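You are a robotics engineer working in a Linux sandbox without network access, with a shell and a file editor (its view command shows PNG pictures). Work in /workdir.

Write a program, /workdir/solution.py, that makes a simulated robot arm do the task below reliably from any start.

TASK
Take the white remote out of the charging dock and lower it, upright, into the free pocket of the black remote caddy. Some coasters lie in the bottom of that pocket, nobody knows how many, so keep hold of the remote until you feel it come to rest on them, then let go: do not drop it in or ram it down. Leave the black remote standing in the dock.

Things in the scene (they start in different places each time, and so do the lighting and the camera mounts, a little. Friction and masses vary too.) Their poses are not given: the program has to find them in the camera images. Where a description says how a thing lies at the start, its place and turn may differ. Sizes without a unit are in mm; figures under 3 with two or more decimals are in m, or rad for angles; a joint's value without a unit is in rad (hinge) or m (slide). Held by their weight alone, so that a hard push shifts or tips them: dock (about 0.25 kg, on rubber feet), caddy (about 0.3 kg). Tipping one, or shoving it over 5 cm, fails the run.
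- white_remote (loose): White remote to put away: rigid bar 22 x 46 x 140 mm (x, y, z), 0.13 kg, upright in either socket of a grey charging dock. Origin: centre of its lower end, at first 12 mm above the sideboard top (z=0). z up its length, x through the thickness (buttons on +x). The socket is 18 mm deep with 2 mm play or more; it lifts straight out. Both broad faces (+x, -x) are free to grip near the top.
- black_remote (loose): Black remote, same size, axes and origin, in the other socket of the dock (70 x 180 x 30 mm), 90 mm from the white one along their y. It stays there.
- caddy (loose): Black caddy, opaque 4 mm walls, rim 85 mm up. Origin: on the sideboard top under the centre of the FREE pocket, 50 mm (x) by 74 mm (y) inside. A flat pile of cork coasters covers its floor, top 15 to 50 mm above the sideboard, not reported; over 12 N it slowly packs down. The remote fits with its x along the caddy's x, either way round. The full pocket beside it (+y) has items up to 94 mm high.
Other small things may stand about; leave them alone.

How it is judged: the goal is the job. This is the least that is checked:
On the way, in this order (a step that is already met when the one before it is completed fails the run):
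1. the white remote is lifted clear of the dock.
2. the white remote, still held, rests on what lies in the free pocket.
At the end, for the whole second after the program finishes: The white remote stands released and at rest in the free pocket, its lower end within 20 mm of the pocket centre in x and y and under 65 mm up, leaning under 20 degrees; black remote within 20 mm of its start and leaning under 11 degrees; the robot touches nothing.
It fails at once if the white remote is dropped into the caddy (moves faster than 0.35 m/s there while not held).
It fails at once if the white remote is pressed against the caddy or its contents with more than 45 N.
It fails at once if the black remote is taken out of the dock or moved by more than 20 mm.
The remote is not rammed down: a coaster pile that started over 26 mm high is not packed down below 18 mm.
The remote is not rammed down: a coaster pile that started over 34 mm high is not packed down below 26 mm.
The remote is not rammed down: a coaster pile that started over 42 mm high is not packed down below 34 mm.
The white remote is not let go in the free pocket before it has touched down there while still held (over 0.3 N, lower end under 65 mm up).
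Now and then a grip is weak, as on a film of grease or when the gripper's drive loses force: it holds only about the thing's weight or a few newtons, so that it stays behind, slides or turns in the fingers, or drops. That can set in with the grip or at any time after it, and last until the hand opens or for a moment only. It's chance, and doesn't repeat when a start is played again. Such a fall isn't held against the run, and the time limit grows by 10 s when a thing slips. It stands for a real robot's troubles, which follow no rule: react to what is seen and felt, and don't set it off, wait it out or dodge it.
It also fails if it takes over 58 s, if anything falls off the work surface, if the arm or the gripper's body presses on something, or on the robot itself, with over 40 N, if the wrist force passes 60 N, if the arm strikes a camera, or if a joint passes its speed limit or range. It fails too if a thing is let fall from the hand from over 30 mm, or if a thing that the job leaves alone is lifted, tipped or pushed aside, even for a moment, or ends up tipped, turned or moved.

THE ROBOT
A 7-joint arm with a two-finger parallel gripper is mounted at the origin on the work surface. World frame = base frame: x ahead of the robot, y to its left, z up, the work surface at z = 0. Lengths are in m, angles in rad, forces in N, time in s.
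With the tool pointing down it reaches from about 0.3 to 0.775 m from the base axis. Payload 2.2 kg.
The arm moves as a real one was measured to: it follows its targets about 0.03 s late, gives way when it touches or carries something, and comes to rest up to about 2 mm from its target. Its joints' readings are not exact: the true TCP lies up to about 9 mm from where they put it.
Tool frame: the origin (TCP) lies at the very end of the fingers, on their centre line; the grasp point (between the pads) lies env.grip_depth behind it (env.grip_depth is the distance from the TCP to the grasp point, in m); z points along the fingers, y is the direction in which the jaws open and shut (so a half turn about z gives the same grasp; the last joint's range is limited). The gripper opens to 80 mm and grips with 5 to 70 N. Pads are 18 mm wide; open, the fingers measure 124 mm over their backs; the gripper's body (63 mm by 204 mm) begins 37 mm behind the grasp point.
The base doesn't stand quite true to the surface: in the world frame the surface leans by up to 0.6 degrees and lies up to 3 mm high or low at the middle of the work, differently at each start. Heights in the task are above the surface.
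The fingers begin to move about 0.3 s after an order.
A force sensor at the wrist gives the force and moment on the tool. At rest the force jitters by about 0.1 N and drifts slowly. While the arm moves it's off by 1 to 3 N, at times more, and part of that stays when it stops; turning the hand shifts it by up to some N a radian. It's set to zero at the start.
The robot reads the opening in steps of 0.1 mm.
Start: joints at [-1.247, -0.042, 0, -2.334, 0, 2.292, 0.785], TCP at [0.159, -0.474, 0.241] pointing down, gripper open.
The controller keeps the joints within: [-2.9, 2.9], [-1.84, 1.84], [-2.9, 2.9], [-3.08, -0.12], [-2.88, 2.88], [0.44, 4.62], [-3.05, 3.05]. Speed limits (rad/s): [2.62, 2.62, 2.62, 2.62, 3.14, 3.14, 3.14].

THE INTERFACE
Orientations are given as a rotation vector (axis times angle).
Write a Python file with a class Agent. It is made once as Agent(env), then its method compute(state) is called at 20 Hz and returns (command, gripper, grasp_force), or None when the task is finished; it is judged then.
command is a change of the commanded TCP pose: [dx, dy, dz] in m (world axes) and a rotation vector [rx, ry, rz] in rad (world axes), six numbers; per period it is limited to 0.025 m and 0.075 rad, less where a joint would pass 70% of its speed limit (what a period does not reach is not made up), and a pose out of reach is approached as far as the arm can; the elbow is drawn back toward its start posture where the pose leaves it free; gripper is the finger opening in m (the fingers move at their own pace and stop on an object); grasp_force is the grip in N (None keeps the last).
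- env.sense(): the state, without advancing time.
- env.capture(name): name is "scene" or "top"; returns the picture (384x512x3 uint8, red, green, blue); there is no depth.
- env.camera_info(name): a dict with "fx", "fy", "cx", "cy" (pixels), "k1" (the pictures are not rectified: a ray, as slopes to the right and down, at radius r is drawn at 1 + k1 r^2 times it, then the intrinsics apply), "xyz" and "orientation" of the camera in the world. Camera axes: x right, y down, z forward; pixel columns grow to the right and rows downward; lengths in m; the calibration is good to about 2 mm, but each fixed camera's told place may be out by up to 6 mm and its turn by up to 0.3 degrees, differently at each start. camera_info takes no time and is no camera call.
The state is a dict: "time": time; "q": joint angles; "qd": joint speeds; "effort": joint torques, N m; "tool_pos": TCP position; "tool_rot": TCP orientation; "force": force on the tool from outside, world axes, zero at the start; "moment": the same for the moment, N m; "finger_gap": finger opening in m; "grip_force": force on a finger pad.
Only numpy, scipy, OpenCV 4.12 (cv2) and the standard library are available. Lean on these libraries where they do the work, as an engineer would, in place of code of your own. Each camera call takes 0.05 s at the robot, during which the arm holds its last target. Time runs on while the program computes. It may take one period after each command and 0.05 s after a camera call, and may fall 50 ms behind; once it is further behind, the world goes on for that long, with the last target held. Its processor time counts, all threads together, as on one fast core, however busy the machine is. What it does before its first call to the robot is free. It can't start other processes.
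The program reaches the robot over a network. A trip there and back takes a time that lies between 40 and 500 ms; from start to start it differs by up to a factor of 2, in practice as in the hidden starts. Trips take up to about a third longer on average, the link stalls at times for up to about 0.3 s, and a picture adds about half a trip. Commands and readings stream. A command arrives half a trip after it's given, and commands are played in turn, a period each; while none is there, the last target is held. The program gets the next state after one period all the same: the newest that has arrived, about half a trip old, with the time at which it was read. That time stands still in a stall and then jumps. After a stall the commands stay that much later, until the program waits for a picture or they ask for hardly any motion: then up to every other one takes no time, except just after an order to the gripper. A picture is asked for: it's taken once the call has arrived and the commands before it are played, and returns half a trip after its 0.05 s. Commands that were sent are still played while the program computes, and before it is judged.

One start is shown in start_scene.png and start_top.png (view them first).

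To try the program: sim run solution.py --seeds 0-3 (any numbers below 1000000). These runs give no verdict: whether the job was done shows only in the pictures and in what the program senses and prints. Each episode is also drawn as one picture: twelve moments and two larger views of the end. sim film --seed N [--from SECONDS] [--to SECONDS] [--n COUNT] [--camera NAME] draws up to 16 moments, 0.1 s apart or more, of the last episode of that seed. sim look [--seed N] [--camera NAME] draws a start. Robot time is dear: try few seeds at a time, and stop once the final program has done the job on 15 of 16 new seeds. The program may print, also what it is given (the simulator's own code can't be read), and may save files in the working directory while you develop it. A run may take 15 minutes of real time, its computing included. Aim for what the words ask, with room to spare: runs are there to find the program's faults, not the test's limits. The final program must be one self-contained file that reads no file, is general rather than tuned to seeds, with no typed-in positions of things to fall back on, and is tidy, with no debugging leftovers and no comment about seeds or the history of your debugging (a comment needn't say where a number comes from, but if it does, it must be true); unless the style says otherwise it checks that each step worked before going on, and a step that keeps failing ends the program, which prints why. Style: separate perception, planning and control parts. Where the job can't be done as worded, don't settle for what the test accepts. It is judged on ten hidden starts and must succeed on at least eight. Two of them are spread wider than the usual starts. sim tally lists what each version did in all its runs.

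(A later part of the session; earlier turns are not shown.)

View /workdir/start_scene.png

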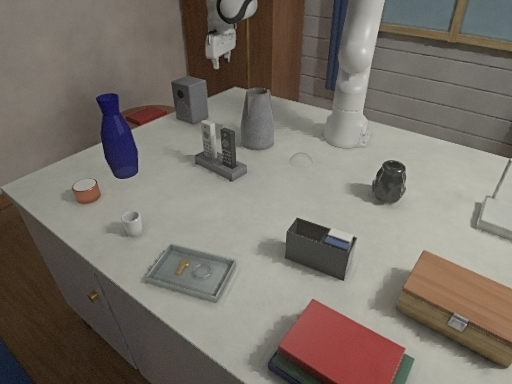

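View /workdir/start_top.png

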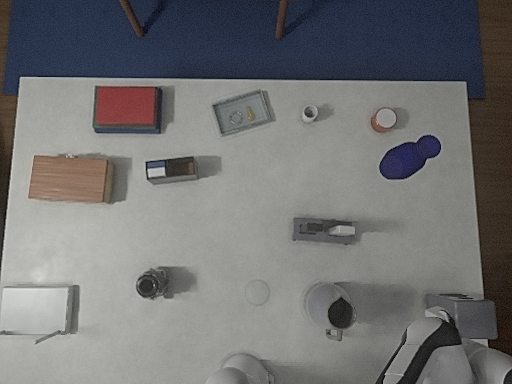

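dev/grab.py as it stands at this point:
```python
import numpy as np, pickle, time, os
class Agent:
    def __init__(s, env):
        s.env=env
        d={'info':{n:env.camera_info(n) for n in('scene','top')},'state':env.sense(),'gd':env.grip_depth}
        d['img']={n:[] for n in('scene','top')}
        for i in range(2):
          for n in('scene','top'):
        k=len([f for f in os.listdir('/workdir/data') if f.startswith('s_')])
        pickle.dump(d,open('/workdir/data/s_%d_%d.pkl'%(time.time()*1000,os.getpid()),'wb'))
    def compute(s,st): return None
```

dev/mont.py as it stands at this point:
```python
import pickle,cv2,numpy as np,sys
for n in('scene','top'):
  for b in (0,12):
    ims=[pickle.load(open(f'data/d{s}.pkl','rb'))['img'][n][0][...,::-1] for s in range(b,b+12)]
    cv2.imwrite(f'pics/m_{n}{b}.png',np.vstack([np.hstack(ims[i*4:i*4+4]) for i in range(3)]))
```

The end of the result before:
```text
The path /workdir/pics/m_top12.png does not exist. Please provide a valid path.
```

```bash
cd /workdir; cat > dev/grab.py <<'E'
import pickle
class Agent:
    def __init__(s, env):
        d={'info':{n:env.camera_info(n) for n in('scene','top')},'state':env.sense()}
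        d['img']={n:[env.capture(n) for i in range(2)] for n in('scene','top')}
        pickle.dump(d,open('/workdir/data/new.pkl','wb'))
    def compute(s,st): return None
E
for s in $(seq 0 15); do sim run dev/grab.py --seeds $s >/dev/null; mv data/new.pkl data/d$s.pkl || break; done; ls data
cat > dev/mont.py <<'E'
import pickle,cv2,numpy as np,sys
for n in('scene','top'):
    ims=[pickle.load(open(f'data/d{s}.pkl','rb'))['img'][n][0][...,::-1] for s in range(16)]
    cv2.imwrite(f'pics/m_{n}.png',np.vstack([np.hstack(ims[i*4:i*4+4]) for i in range(4)]))
E
python3 dev/mont.py
```

View /workdir/pics/m_scene.png

View /workdir/pics/m_top.png

```text
d0.pkl
d1.pkl
d10.pkl
d11.pkl
d12.pkl
d13.pkl
d14.pkl
d15.pkl
d2.pkl
d3.pkl
d4.pkl
d5.pkl
d6.pkl
d7.pkl
d8.pkl
d9.pkl
```

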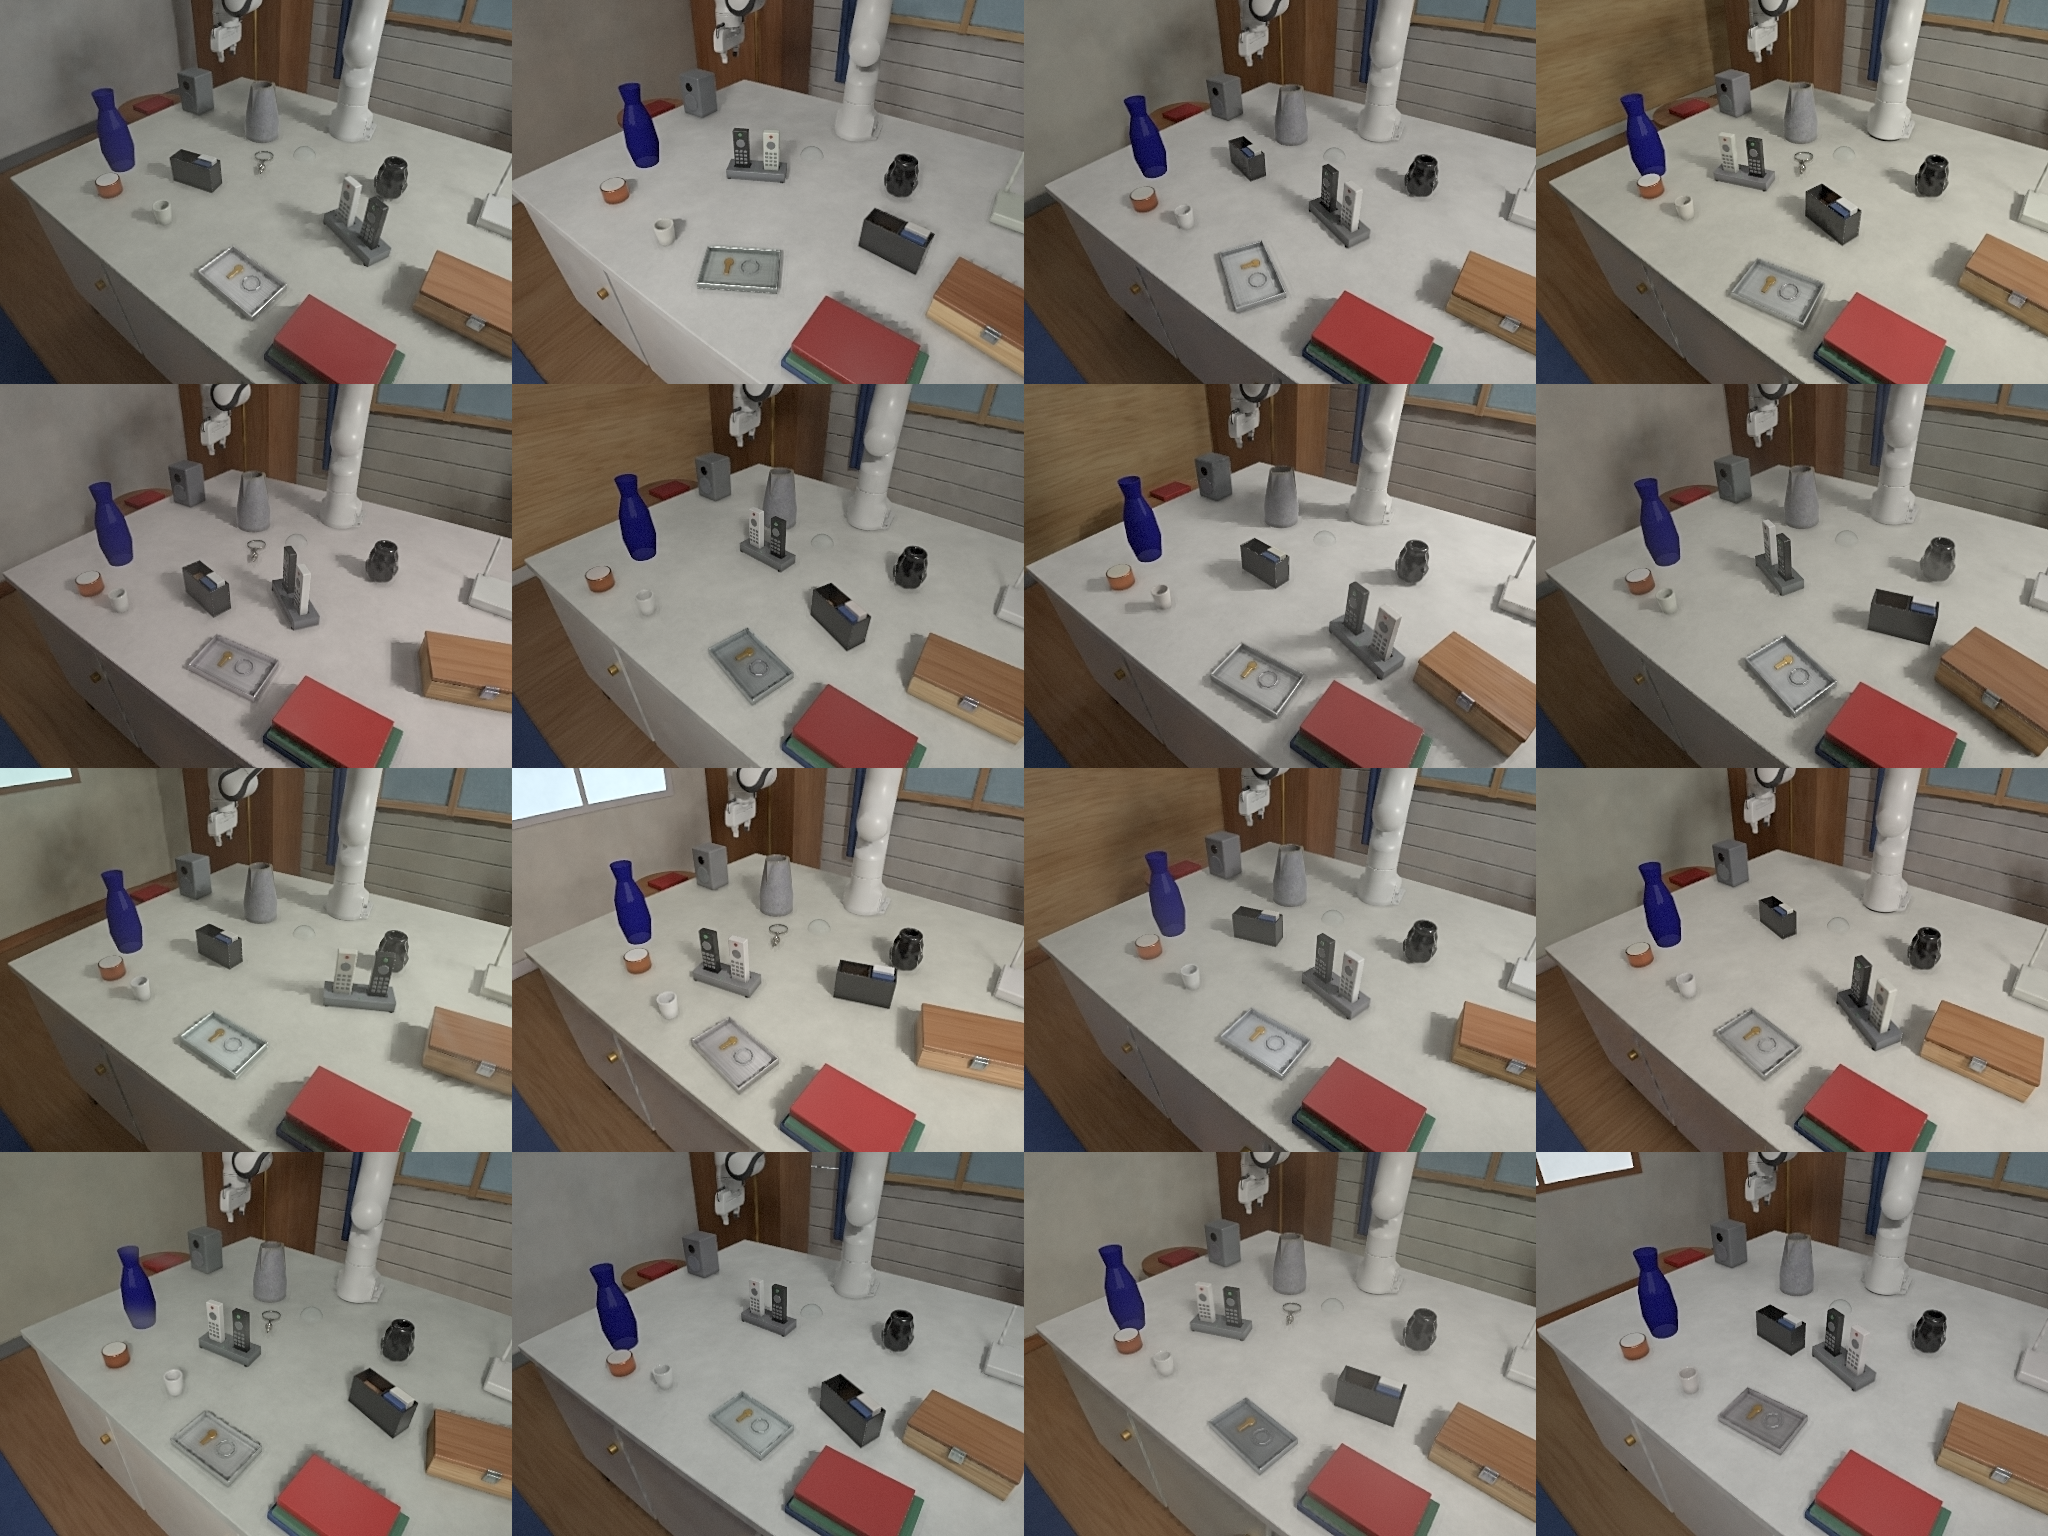

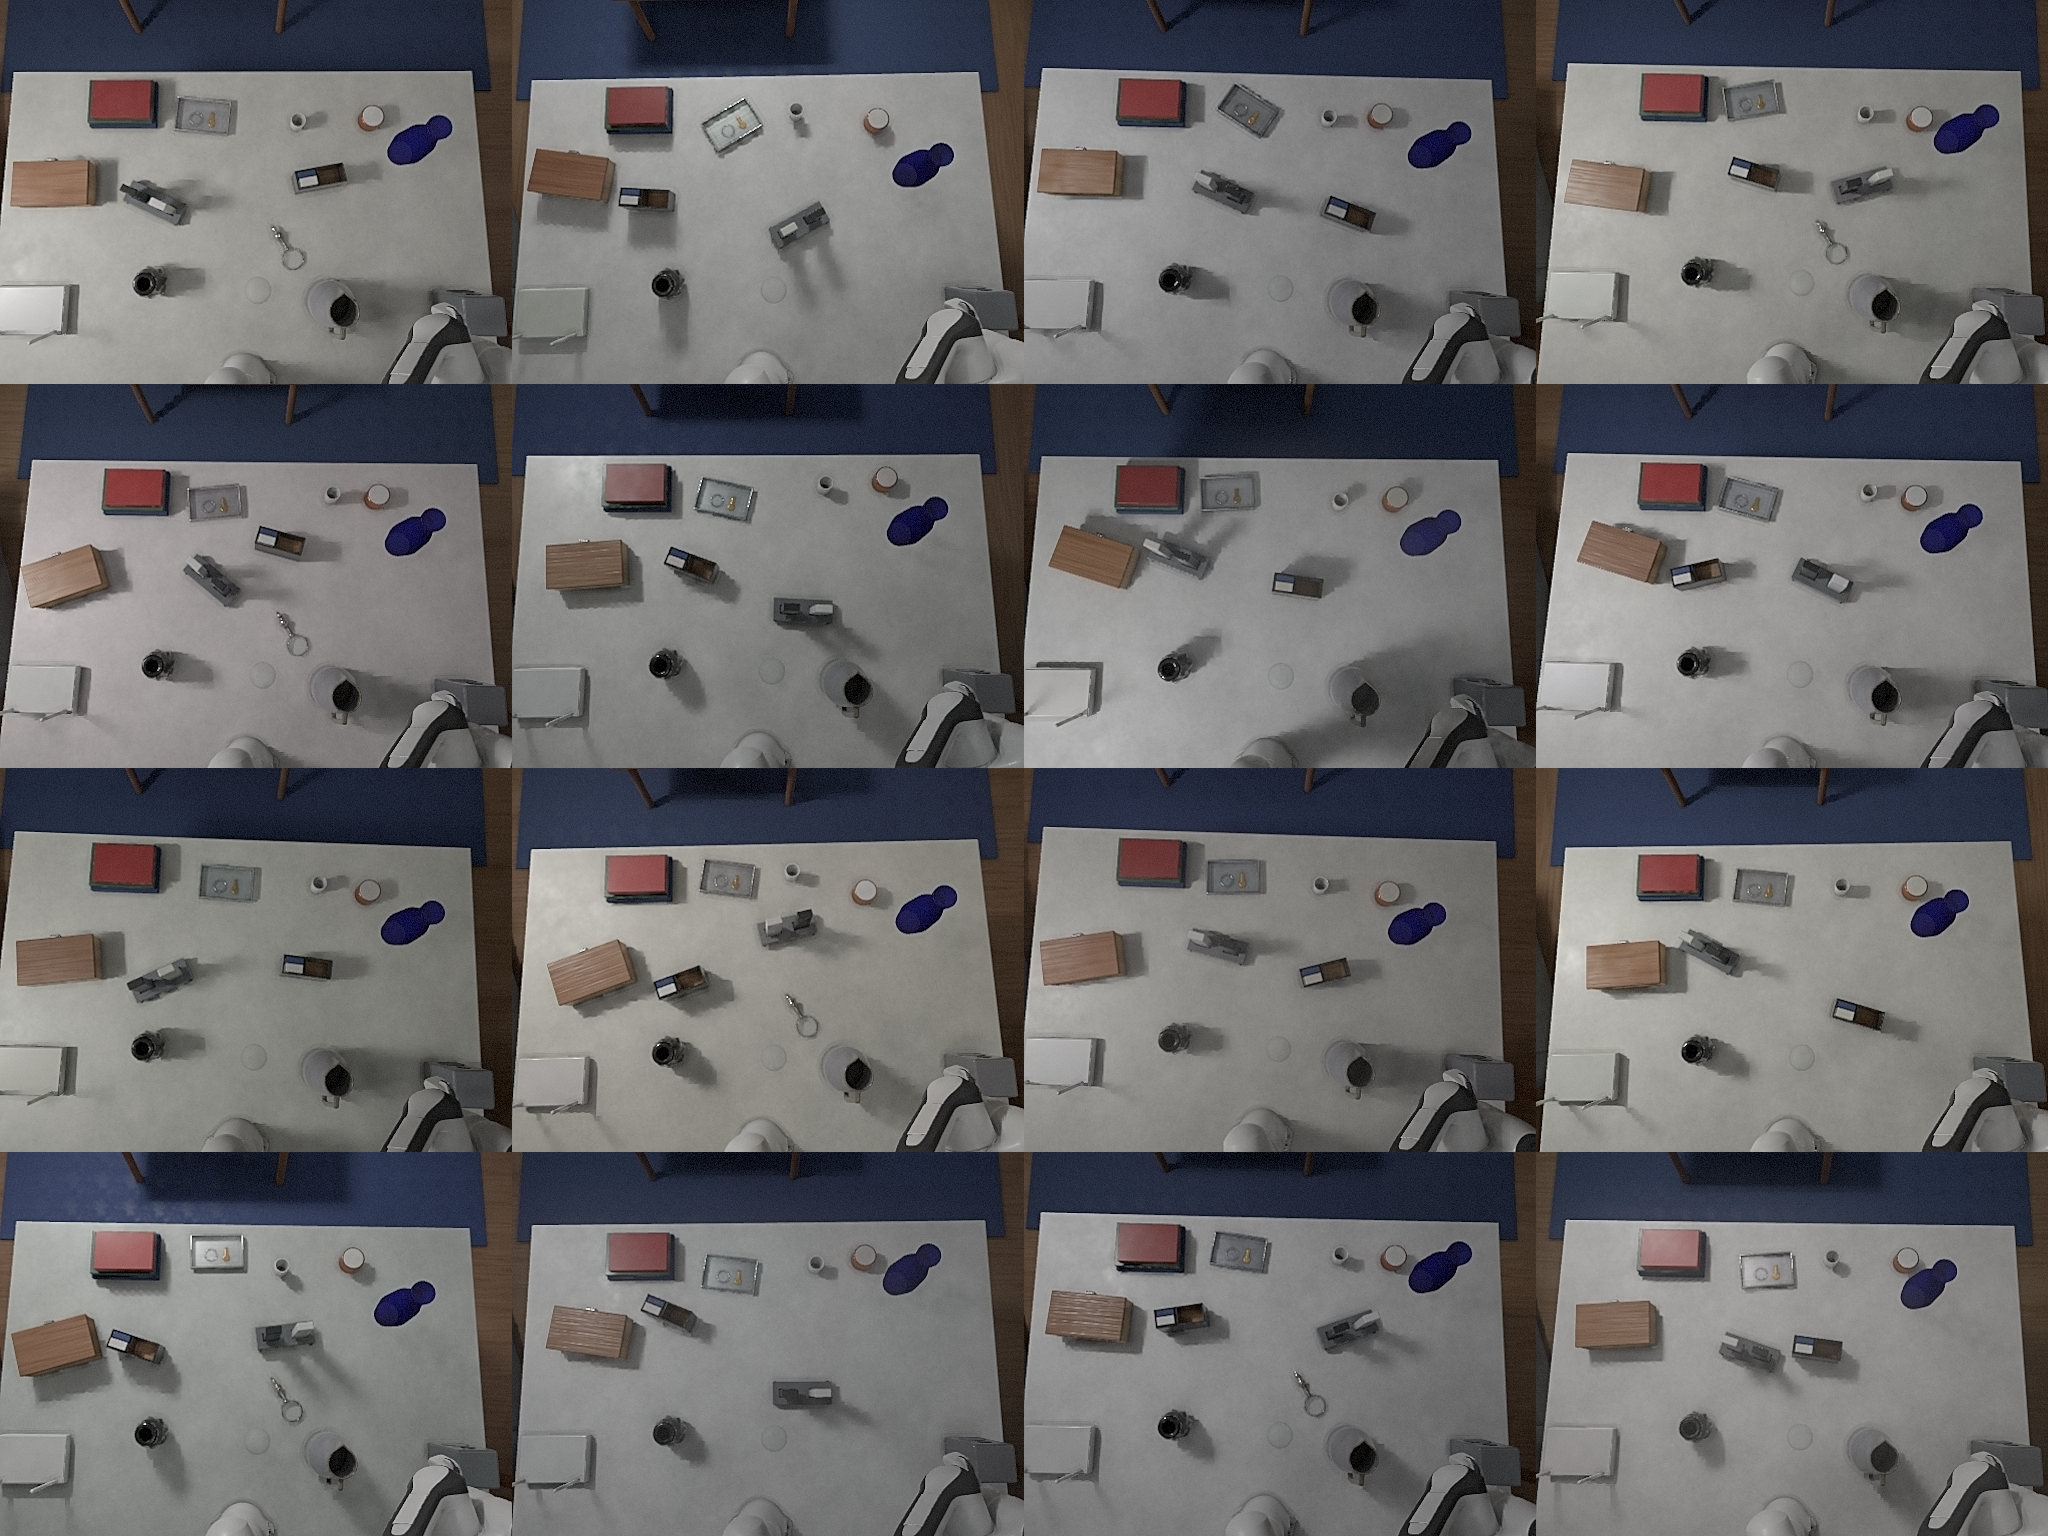

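```bash
cd /workdir; cat > dev/z.py <<'E'
import pickle,cv2,numpy as np
def crop(s,n,u,v,r=45,z=6):
    d=pickle.load(open(f'data/d{s}.pkl','rb'))
    im=np.mean(d['img'][n],0).astype(np.uint8)[...,::-1]
    c=cv2.getRectSubPix(im,(2*r,2*r),(u,v))
    return cv2.resize(c,None,fx=z,fy=z,interpolation=cv2.INTER_CUBIC)
rows=[[crop(0,'scene',357,220),crop(0,'top',153,202),crop(0,'scene',195,170),crop(0,'top',320,178)],
[crop(1,'scene',245,155),crop(1,'top',288,226),crop(1,'scene',385,240),crop(1,'top',135,198)],
[crop(6,'scene',343,243),crop(6,'top',152,170),crop(6,'scene',240,180),crop(6,'top',273,200)]]
cv2.imwrite('pics/z.png',np.vstack([np.hstack(r) for r in rows]))
d=pickle.load(open(f'data/d0.pkl','rb'))
print(np.std(d['img']['top'][0].astype(float)-d['img']['top'][1])/1.414)
E
python3 dev/z.py
```

View /workdir/pics/z.png

```text
2.65852685502491
```

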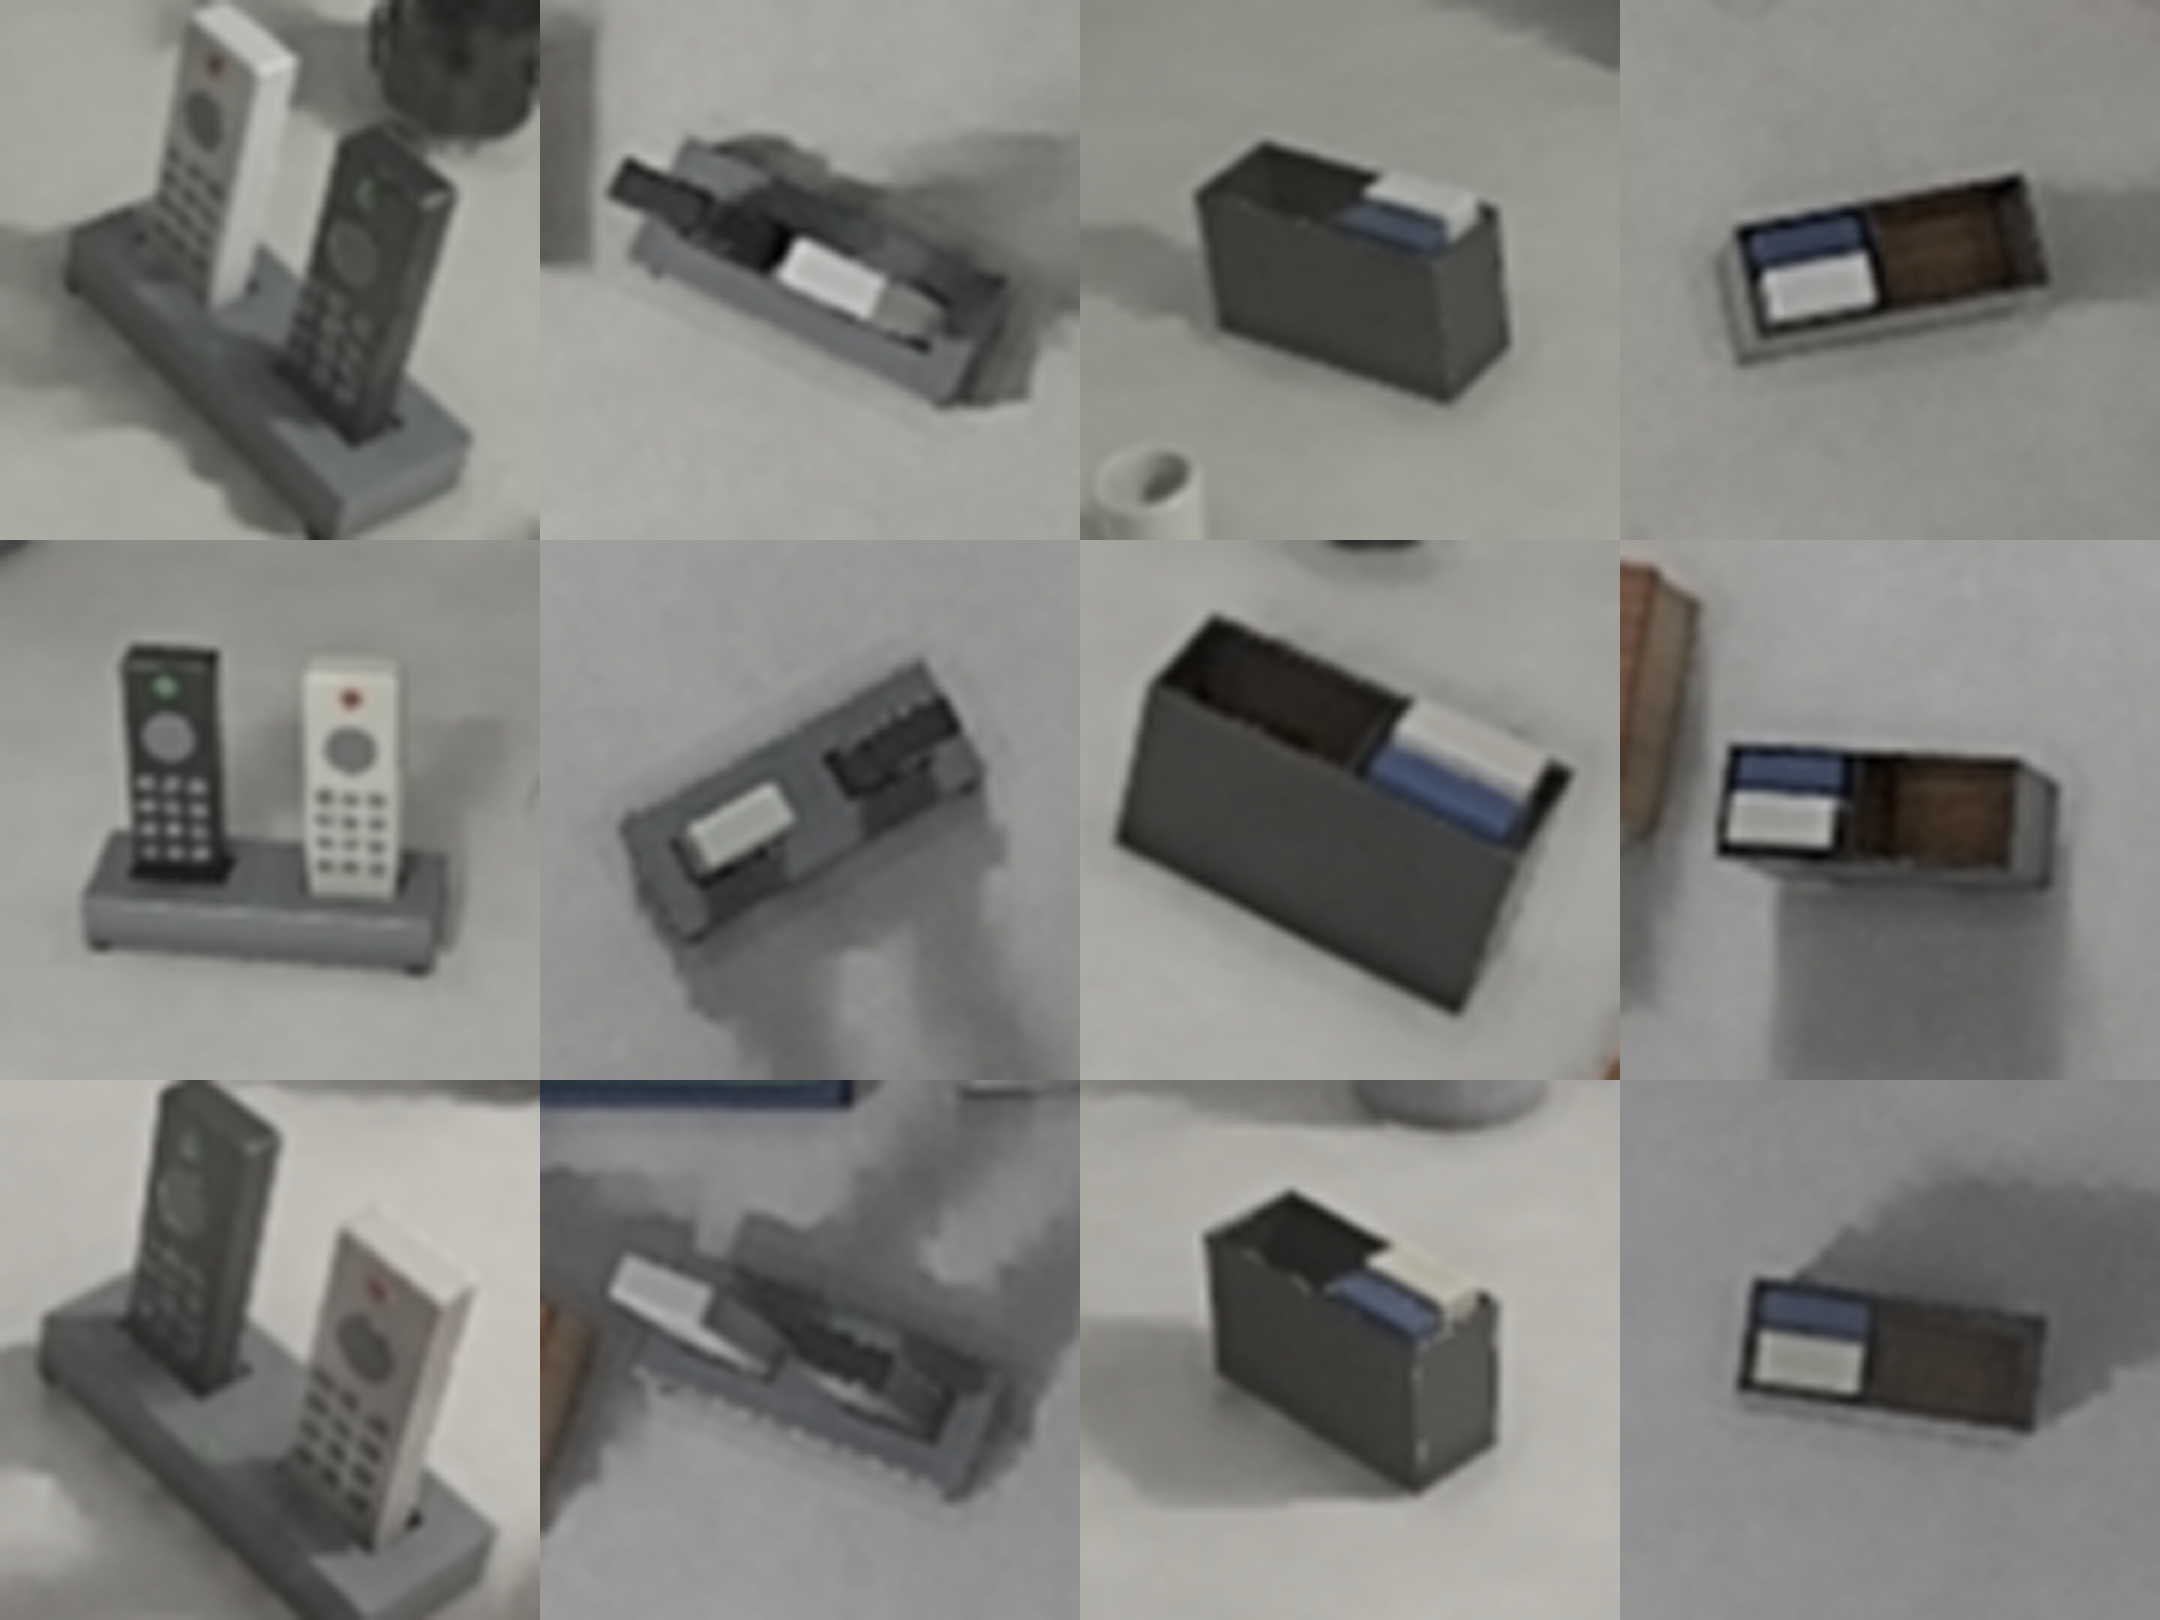

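```bash
cd /workdir; cat > dev/per.py <<'E'
import itertools
from dataclasses import dataclass
import cv2
import numpy as np
from scipy import ndimage
from scipy.optimize import least_squares
from scipy.spatial.transform import Rotation

cv2.setNumThreads(1)
MM = 1e-3
UP = np.array([0.0, 0.0, 1.0])

def turn(rotvec):
    return Rotation.from_rotvec(rotvec).as_matrix()

@dataclass
class Pose:
    p: np.ndarray
    R: np.ndarray
    @staticmethod
    def flat(x, y, yaw, z=0.0):
        return Pose(np.array([x, y, z], float), turn(yaw * UP))
    def __call__(self, points):
        return np.asarray(points) @ self.R.T + self.p
    def __matmul__(self, other):
        return Pose(self(other.p), self.R @ other.R)
    def inv(self):
        return Pose(-self.R.T @ self.p, self.R.T)
    def nudged(self, step):
        return Pose(self.p + step[:3], turn(step[3:]) @ self.R)
    @property
    def yaw(self):
        return np.arctan2(self.R[1, 0], self.R[0, 0])

@dataclass
class Camera:
    pose: Pose
    focal: np.ndarray
    centre: np.ndarray
    k1: float
    @staticmethod
    def from_info(i):
        return Camera(Pose(np.array(i["xyz"]), turn(i["orientation"])), np.array([i["fx"], i["fy"]]), np.array([i["cx"], i["cy"]]), i["k1"])
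    def nudged(self, step):
        return Camera(self.pose.nudged(step), self.focal, self.centre, self.k1)
    def project(self, points):
        local = (points - self.pose.p) @ self.pose.R
        slope = local[..., :2] / local[..., 2:]
        return slope * (1 + self.k1 * np.sum(slope**2, -1, keepdims=True)) * self.focal + self.centre

def sample(image, pixels):
    pixels = np.asarray(pixels, np.float32)
    flat = pixels.reshape(-1, pixels.shape[-2], 2)
    out = cv2.remap(image, flat, None, cv2.INTER_LINEAR, borderMode=cv2.BORDER_REPLICATE)
    return out.reshape(pixels.shape[:-1] + image.shape[2:])

def box(x, y, z):
    return np.array([x, y, z], float).T * MM

class Shape:
    def __init__(self, boxes, spacing=5 * MM):
        self.boxes = boxes
        points, along, faces, ids = [], [], [], []
        eye = np.eye(3)
        k=0
        for b in boxes:
            for axis in range(3):
                u, v = (axis + 1) % 3, (axis + 2) % 3
                count = max(2, round((b[1, axis] - b[0, axis]) / spacing))
                for i, j in itertools.product((0, 1), repeat=2):
                    for t in (np.arange(count) + 0.5) / count:
                        points.append(eye[axis] * (b[0, axis] + t * (b[1, axis] - b[0, axis])) + eye[u] * b[i, u] + eye[v] * b[j, v])
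                        along.append(eye[axis])
                        faces.append([eye[u] * (2 * i - 1), eye[v] * (2 * j - 1)])
                        ids.append(k)
                    k+=1
        self.points, self.along, self.faces, self.ids = map(np.array, (points, along, faces, ids))
    def hides(self, pose, points, eye, margin=0.0):
        back = pose.inv()
        start, ray = back(points), back(eye) - back(points)
        hidden = np.zeros(len(points), bool)
        for b in self.boxes:
            t = (b[:, None] + np.array([-margin, margin])[:, None, None] - start) / (ray + 1e-12)
            enter, leave = t.min(0).max(1), t.max(0).min(1)
            hidden |= (leave > enter) & (leave > 0)
        return hidden
    def visible(self, pose, eye, others=()):
        points = pose(self.points)
        seen = ~self.hides(pose, points, eye, -0.2 * MM)
        for shape, where in others:
            seen &= ~shape.hides(where, points, eye, 1 * MM)
        return np.flatnonzero(seen)

class View:
    def __init__(self, camera, rgb):
        self.camera = camera
        self.rgb = rgb
        self.log = np.log(rgb.astype(np.float32).mean(2) + 25)
        self.smooth = cv2.GaussianBlur(self.log, (0, 0), 0.6)

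def match_edges(view, cam, shape, pose, reach, others=()):
    idx = shape.visible(pose, cam.pose.p, others)
    pts = pose(shape.points[idx])
    px = cam.project(pts)
    tangent = cam.project(pts + MM * shape.along[idx] @ pose.R.T) - px
    length = np.linalg.norm(tangent, axis=1)
    normal = tangent[:, ::-1] * [1, -1] / (length[:, None] + 1e-9)
    steps = np.arange(-reach - 1, reach + 1.01, 0.25)
    profile = sample(view.smooth, px[:, None] + steps[:, None] * normal[:, None])
    slope = profile[:, 4:] - profile[:, :-4]
    steps = steps[2:-2]
    # average along the edge
    same = (shape.ids[idx][:, None] == shape.ids[idx]) & (np.abs(idx[:, None] - idx) <= 1)
    slope = np.abs(same @ slope / same.sum(1, keepdims=True))
    peak = (slope[:, 1:-1] >= slope[:, :-2]) & (slope[:, 1:-1] > slope[:, 2:])
    strength = slope[:, 1:-1] / (slope[:, 1:-1] + 0.08) * peak * (slope[:,1:-1]>0.015)
    best = np.argmax(strength * np.exp(-0.5 * (steps[1:-1] / (0.7 * reach))**2), 1)
    rows = np.arange(len(idx))
    a, b, c = (slope[rows, best + k] for k in range(3))
    offset = steps[best + 1] + 0.25 * np.clip(0.5 * (a - c) / (a - 2 * b + c - 1e-9), -1, 1)
    weight = strength[rows, best] * np.minimum(1, length / (0.2))
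    return dict(idx=idx, points=shape.points[idx], px=px + offset[:, None] * normal, normal=normal, weight=weight, offset=offset, length=np.minimum(1, length / (0.2)))

def outline_search(views, rects, yaws, count, cell=4 * MM):
    xs, ys = np.arange(0.12, 0.92, cell), np.arange(-0.62, 0.62, cell)
    X, Y = np.meshgrid(xs, ys, indexing="ij")
    pad = round(0.11 / cell)
    grads = {}
    for z in {r[2] for r in rects}:
        for k, view in enumerate(views):
            plane = sample(view.smooth, view.camera.project(np.stack([X, Y, np.full_like(X, z)], -1)))
            plane = cv2.GaussianBlur(plane, (0, 0), 0.8)
            g = np.array(np.gradient(plane))
            grads[z, k] = g / (np.hypot(*g) + 0.04)
    nx, ny = len(xs) - 2 * pad, len(ys) - 2 * pad
    scores = np.zeros((len(yaws), nx, ny), np.float32)
    for score, yaw in zip(scores, yaws):
        R = turn(yaw * UP)[:2, :2]
        n=0
        for centre, half, z, pol in rects:
            for axis in (0, 1):
                dirn=R[:, axis].astype(np.float32)
                gs = [grads[z, k][0]*dirn[0]+grads[z,k][1]*dirn[1] for k in range(len(views))]
                g = sum(gs) if pol else sum(np.abs(x) for x in gs)
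                m = max(2, round(2 * half[1 - axis] / 0.012))
                for side in (-1, 1):
                    for t in (np.arange(m) + 0.5) / m * 2 - 1:
                        p = np.array(centre, float); p[axis] += side * half[axis]; p[1 - axis] += t * half[1 - axis]
                        i, j = pad + np.round(R @ p / cell).astype(int)
                        if pol and side<0: score -= g[i:i + nx, j:j + ny]
                        else: score += g[i:i + nx, j:j + ny]
                        n+=len(views)
        score/=n
    best = scores.max(0)
    peaks = np.argwhere(best == ndimage.maximum_filter(best, 7))
    peaks = sorted(peaks, key=lambda ij: -best[tuple(ij)])[:count]
    return [(best[i, j], Pose.flat(xs[i + pad], ys[j + pad], yaws[scores[:, i, j].argmax()])) for i, j in peaks]
E
cat > dev/t1.py <<'E'
import sys,pickle,time; sys.path.insert(0,'dev')
from per import *
yaws=np.radians(np.arange(-90,90,5))
res={}
for s in range(16):
    d=pickle.load(open(f'data/d{s}.pkl','rb'))
    V=[View(Camera.from_info(d['info'][n]),d['img'][n][0]) for n in('scene','top')]
    t=time.process_time()
    a=outline_search(V,[((0,0),(.035,.09),.03,1),((0,.045),(.011,.023),.152,0),((0,-.045),(.011,.023),.152,0)],yaws,3)
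    b=outline_search(V,[((0,0),(.029,.07),.085,1),((0,0),(.029,.07),.0,1)],yaws,3)
    f=lambda a:' '.join('%.2f(%.3f %.3f %3.0f)'%(c,*p.p[:2],np.degrees(p.yaw)) for c,p in a)
    print(s,f(a),'|',f(b),'%.2f'%(time.process_time()-t))
    res[s]=(a,b)
pickle.dump(res,open('data/coarse.pkl','wb'))
E
python3 dev/t1.py
```

```text
0 0.49(0.524 0.272 -25) 0.44(0.592 -0.224  10) 0.37(0.596 -0.248  10) | 0.40(0.584 -0.224  10) 0.33(0.548 0.276 -20) 0.32(0.500 0.208 -65) 0.13
1 0.50(0.440 -0.116  25) 0.38(0.528 0.348 -10) 0.34(0.780 0.096  30) | 0.44(0.536 0.344  -5) 0.36(0.244 0.268 -75) 0.35(0.424 -0.204 -50) 0.13
2 0.46(0.568 0.136 -20) 0.43(0.500 -0.224 -20) 0.43(0.492 -0.240 -20) | 0.47(0.488 -0.236 -20) 0.38(0.536 0.112 -25) 0.37(0.480 -0.268 -15) 0.12
3 0.42(0.556 -0.224  20) 0.37(0.588 0.100 -15) 0.35(0.572 0.040 -15) | 0.47(0.580 0.108 -15) 0.40(0.572 0.068 -15) 0.32(0.564 0.020 -10) 0.12
4 0.47(0.536 0.120 -40) 0.41(0.668 -0.084 -15) 0.40(0.564 0.128 -40) | 0.42(0.516 0.096 -60) 0.41(0.536 0.108 -60) 0.41(0.564 0.124 -65) 0.13
5 0.44(0.432 -0.140  -5) 0.39(0.580 0.192 -20) 0.37(0.400 -0.136 -25) | 0.44(0.576 0.200 -20) 0.40(0.560 0.164 -25) 0.36(0.424 -0.104 -45) 0.13
6 0.40(0.644 0.280 -25) 0.39(0.628 0.244 -20) 0.37(0.612 0.256 -35) | 0.47(0.524 -0.088  -5) 0.38(0.516 -0.148  -5) 0.34(0.304 0.244  30) 0.13
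7 0.46(0.532 -0.108 -25) 0.38(0.648 0.464 -15) 0.37(0.656 0.484 -15) | 0.41(0.536 0.276  10) 0.40(0.548 0.220  15) 0.36(0.284 0.240   5) 0.13
8 0.37(0.528 -0.188 -10) 0.36(0.460 0.240  25) 0.34(0.248 -0.264 -60) | 0.45(0.528 -0.192  -5) 0.40(0.524 -0.252  -5) 0.38(0.524 -0.220  -5) 0.13
9 0.40(0.448 0.468  20) 0.39(0.648 -0.092  20) 0.34(0.260 0.236 -25) | 0.47(0.484 0.236  15) 0.35(0.264 0.264 -65) 0.35(0.628 -0.176 -40) 0.13
10 0.42(0.568 0.156 -15) 0.36(0.584 0.152 -15) 0.33(0.484 -0.172  20) | 0.50(0.488 -0.172  15) 0.38(0.504 -0.228  15) 0.32(0.560 0.116 -50) 0.13
11 0.40(0.600 0.232 -45) 0.39(0.576 0.248 -25) 0.37(0.580 0.216 -50) | 0.49(0.376 -0.212 -15) 0.43(0.360 -0.268 -15) 0.41(0.368 -0.236 -15) 0.12
12 0.41(0.576 -0.124   5) 0.36(0.232 0.256 -75) 0.35(0.500 0.308 -35) | 0.42(0.524 0.304 -20) 0.38(0.536 0.336 -20) 0.35(0.536 -0.112 -45) 0.13
13 0.44(0.648 0.284 -25) 0.41(0.636 0.256 -25) 0.40(0.392 -0.128   0) | 0.45(0.640 0.280 -20) 0.42(0.632 0.260 -25) 0.41(0.612 0.220 -30) 0.12
14 0.45(0.580 -0.244  20) 0.32(0.600 0.244  10) 0.32(0.780 0.364   0) | 0.36(0.600 0.268  10) 0.33(0.524 -0.248 -40) 0.31(0.244 0.260 -60) 0.12
15 0.39(0.508 0.116 -20) 0.34(0.452 0.040 -65) 0.33(0.288 0.272 -75) | 0.42(0.520 -0.084  -5) 0.36(0.460 0.056 -65) 0.34(0.444 0.044 -45) 0.13
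```

```bash
cd /workdir; cat > dev/t2.py <<'E'
import sys,pickle,time; sys.path.insert(0,'dev')
from per import *
co=pickle.load(open('data/coarse.pkl','rb'))
pick={4:(0,None),8:(1,0),9:(1,0),13:(2,0)}
def dock(g): return Shape([box((-g[0],g[0]),(-g[1],g[1]),(g[2],g[3])),box((-11,11),(22,68),(12,152)),box((-11,11),(-68,-22),(12,152))])
def caddy(g): return Shape([box((-g[0],g[0]),(-g[1],g[1]),(0,g[2]))])
def fit(V,shape,pose,reaches=(5,3,2,1.5)):
    x=np.zeros(9); p0=pose
    def get(x): return p0.nudged(np.r_[x[:2],0,0,0,x[2]]),[v.camera.nudged(np.r_[x[3+3*k:6+3*k],0,0,0]) for k,v in enumerate(V)]
    for r in reaches:
        p,c=get(x); M=[match_edges(v,cc,shape,p,r) for v,cc in zip(V,c)]
        def f(x):
            p,c=get(x)
            return np.concatenate([np.sum((cc.project(p(m['points']))-m['px'])*m['normal'],1)*m['weight'] for m,cc in zip(M,c)]+[x[3:]/0.004])
        x=least_squares(f,x,loss='cauchy',f_scale=r/4,x_scale=[.001]*2+[.01]+[.001]*6,max_nfev=8).x
    return get(x)+(M,x)
tiles=[]
for s in range(16):
    d=pickle.load(open(f'data/d{s}.pkl','rb'))
    V=[View(Camera.from_info(d['info'][n]),d['img'][n][0]) for n in('scene','top')]
    i,j=pick.get(s,(0,0))
    row=[]
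    for shape,p in((dock([35,90,3,30]),co[s][0][i][1]),(caddy([29,70,85]),co[s][1][j][1] if j is not None else Pose.flat(.668,-.084,-.26))):
        t=time.process_time()
        p,c,M,x=fit(V,shape,p)
        print(s,p.p.round(4),np.degrees(p.yaw).round(1),(x[3:]*1e3).round(1),round(time.process_time()-t,2))
        for v,cc,m in zip(V,c,M):
            u=np.round(cc.project(p(np.array([0,0,.06])))); z=6; r=45
            im=cv2.resize(cv2.getRectSubPix(v.rgb[...,::-1].copy(),(2*r+1,2*r+1),tuple(u)),None,fx=z,fy=z,interpolation=cv2.INTER_CUBIC)
            for q in (cc.project(p(m['points']))-u+r+.5)*z-.5: cv2.circle(im,tuple(np.round(q).astype(int)),1,(0,255,255),-1)
            row.append(im)
    tiles.append(np.hstack(row))
cv2.imwrite('pics/z.png',np.vstack([tiles[k] for k in (1,4,12)]))
E
python3 dev/t2.py
```

View /workdir/pics/z.png

```text
0 [0.5092 0.2726 0.    ] -25.1 [  0.2   2.9  20.4 -11.2  -0.8  -0.2] 0.2
0 [ 0.586  -0.2239  0.    ] 10.7 [ 4.4 -1.3 -9.6 -0.5  1.3 -0.3] 0.16
1 [ 0.4429 -0.128   0.    ] 27.5 [ -2.2   0.2   8.3   1.  -11.    1. ] 0.22
1 [0.5376 0.3404 0.    ] -4.4 [ -5.6   0.1  -6.2   0.4 -20.8  71.3] 0.14
2 [0.5715 0.1353 0.    ] -22.3 [28.1  9.  22.  -0.1 -0.2  0.1] 0.19
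2 [ 0.4847 -0.2419  0.    ] -19.8 [10.9  0.3 12.  -0.2 -0.3 -0.4] 0.16
3 [ 0.561  -0.2314  0.    ] 17.0 [ -0.3 -10.1   3.3   0.3   0.2  17.6] 0.23
3 [0.5814 0.1109 0.    ] -14.5 [-0.3 -0.8  0.2  0.3  2.5  9.6] 0.15
4 [0.5367 0.1212 0.    ] -38.2 [ 1.3  0.7 -0.9 -1.3 -0.7  0.8] 0.16
4 [ 0.6568 -0.0876  0.    ] -14.5 [ 0.7 -0.2 -5.9 -0.7  0.2 22.8] 0.14
5 [ 0.4335 -0.1434  0.    ] -3.6 [-1.5  1.   1.9  1.5 -2.3 13.4] 0.21
5 [0.5754 0.1994 0.    ] -20.5 [-0.5  2.3 -6.   0.5 -1.  14.8] 0.15
6 [0.6358 0.2701 0.    ] -27.4 [ 37.2   0.3  47.8  -0.1  -7.4 -22.1] 0.22
6 [ 0.5222 -0.0899  0.    ] -6.6 [-1.   0.5 -0.5  2.3 -0.5 -0. ] 0.13
7 [ 0.5361 -0.106   0.    ] -25.1 [ 5.8 -1.   2.2 -0.4  1.  10.3] 0.21
7 [0.5518 0.2723 0.    ] 14.5 [ -0.2  -5.7 -20.8  14.1   0.4   0.5] 0.13
8 [0.4711 0.2455 0.    ] 23.9 [  0.5   0.2 -10.8  -0.5 -13.2 117.9] 0.21
8 [ 0.5283 -0.1893  0.    ] -5.1 [-0.9 -0.2 -0.2  2.6 10.7 16. ] 0.14
9 [ 0.6493 -0.0948  0.    ] 12.4 [ 0.5 -0.1  7.5 -4.9  0.1  9.7] 0.24
9 [0.493  0.2327 0.    ] 19.0 [ -0.3  -6.8 -13.    6.8   0.3  -7.4] 0.14
10 [0.5655 0.1565 0.    ] -14.0 [ 3.8 -1.1  4.4 -0.6  1.1 -0.2] 0.19
10 [ 0.491  -0.1812  0.    ] 15.7 [ -6.7 -22.4  -9.5   0.3   0.1  27. ] 0.15
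11 [0.5909 0.2283 0.    ] -48.5 [ 0.6 -1.3 10.5 -4.   1.3 -0.1] 0.22
11 [ 0.3729 -0.2173  0.    ] -16.1 [-0.1 -0.3  6.3  0.1  0.3 28.6] 0.13
12 [ 0.5754 -0.1267  0.    ] 6.8 [ 0.5  0.2  4.4 -4.2 -0.2 24.6] 0.19
12 [0.5173 0.306  0.    ] -18.2 [  0.2   0.2  13.5 -13.3 -11.4  53.2] 0.16
13 [ 0.3918 -0.1284  0.    ] -0.2 [ 5.1  0.5  1.4 -0.4 -0.5  0.7] 0.21
13 [0.6439 0.2822 0.    ] -22.6 [ 5.5  0.7 -6.9 -0.4 -0.7 20.6] 0.16
14 [ 0.5797 -0.2441  0.    ] 20.3 [-0.6  0.9  4.6  0.6 -0.9  3.5] 0.19
14 [0.599 0.27  0.   ] 10.0 [-13.3  -0.3 -13.1   0.2   0.3  14.6] 0.16
15 [0.5081 0.1182 0.    ] -19.1 [ 3.   1.3  9.8 -0.8 -1.3 -0.3] 0.19
15 [ 0.5163 -0.0864  0.    ] -7.0 [-0.   0.5  6.4  0.  -0.5 -0.7] 0.13
```

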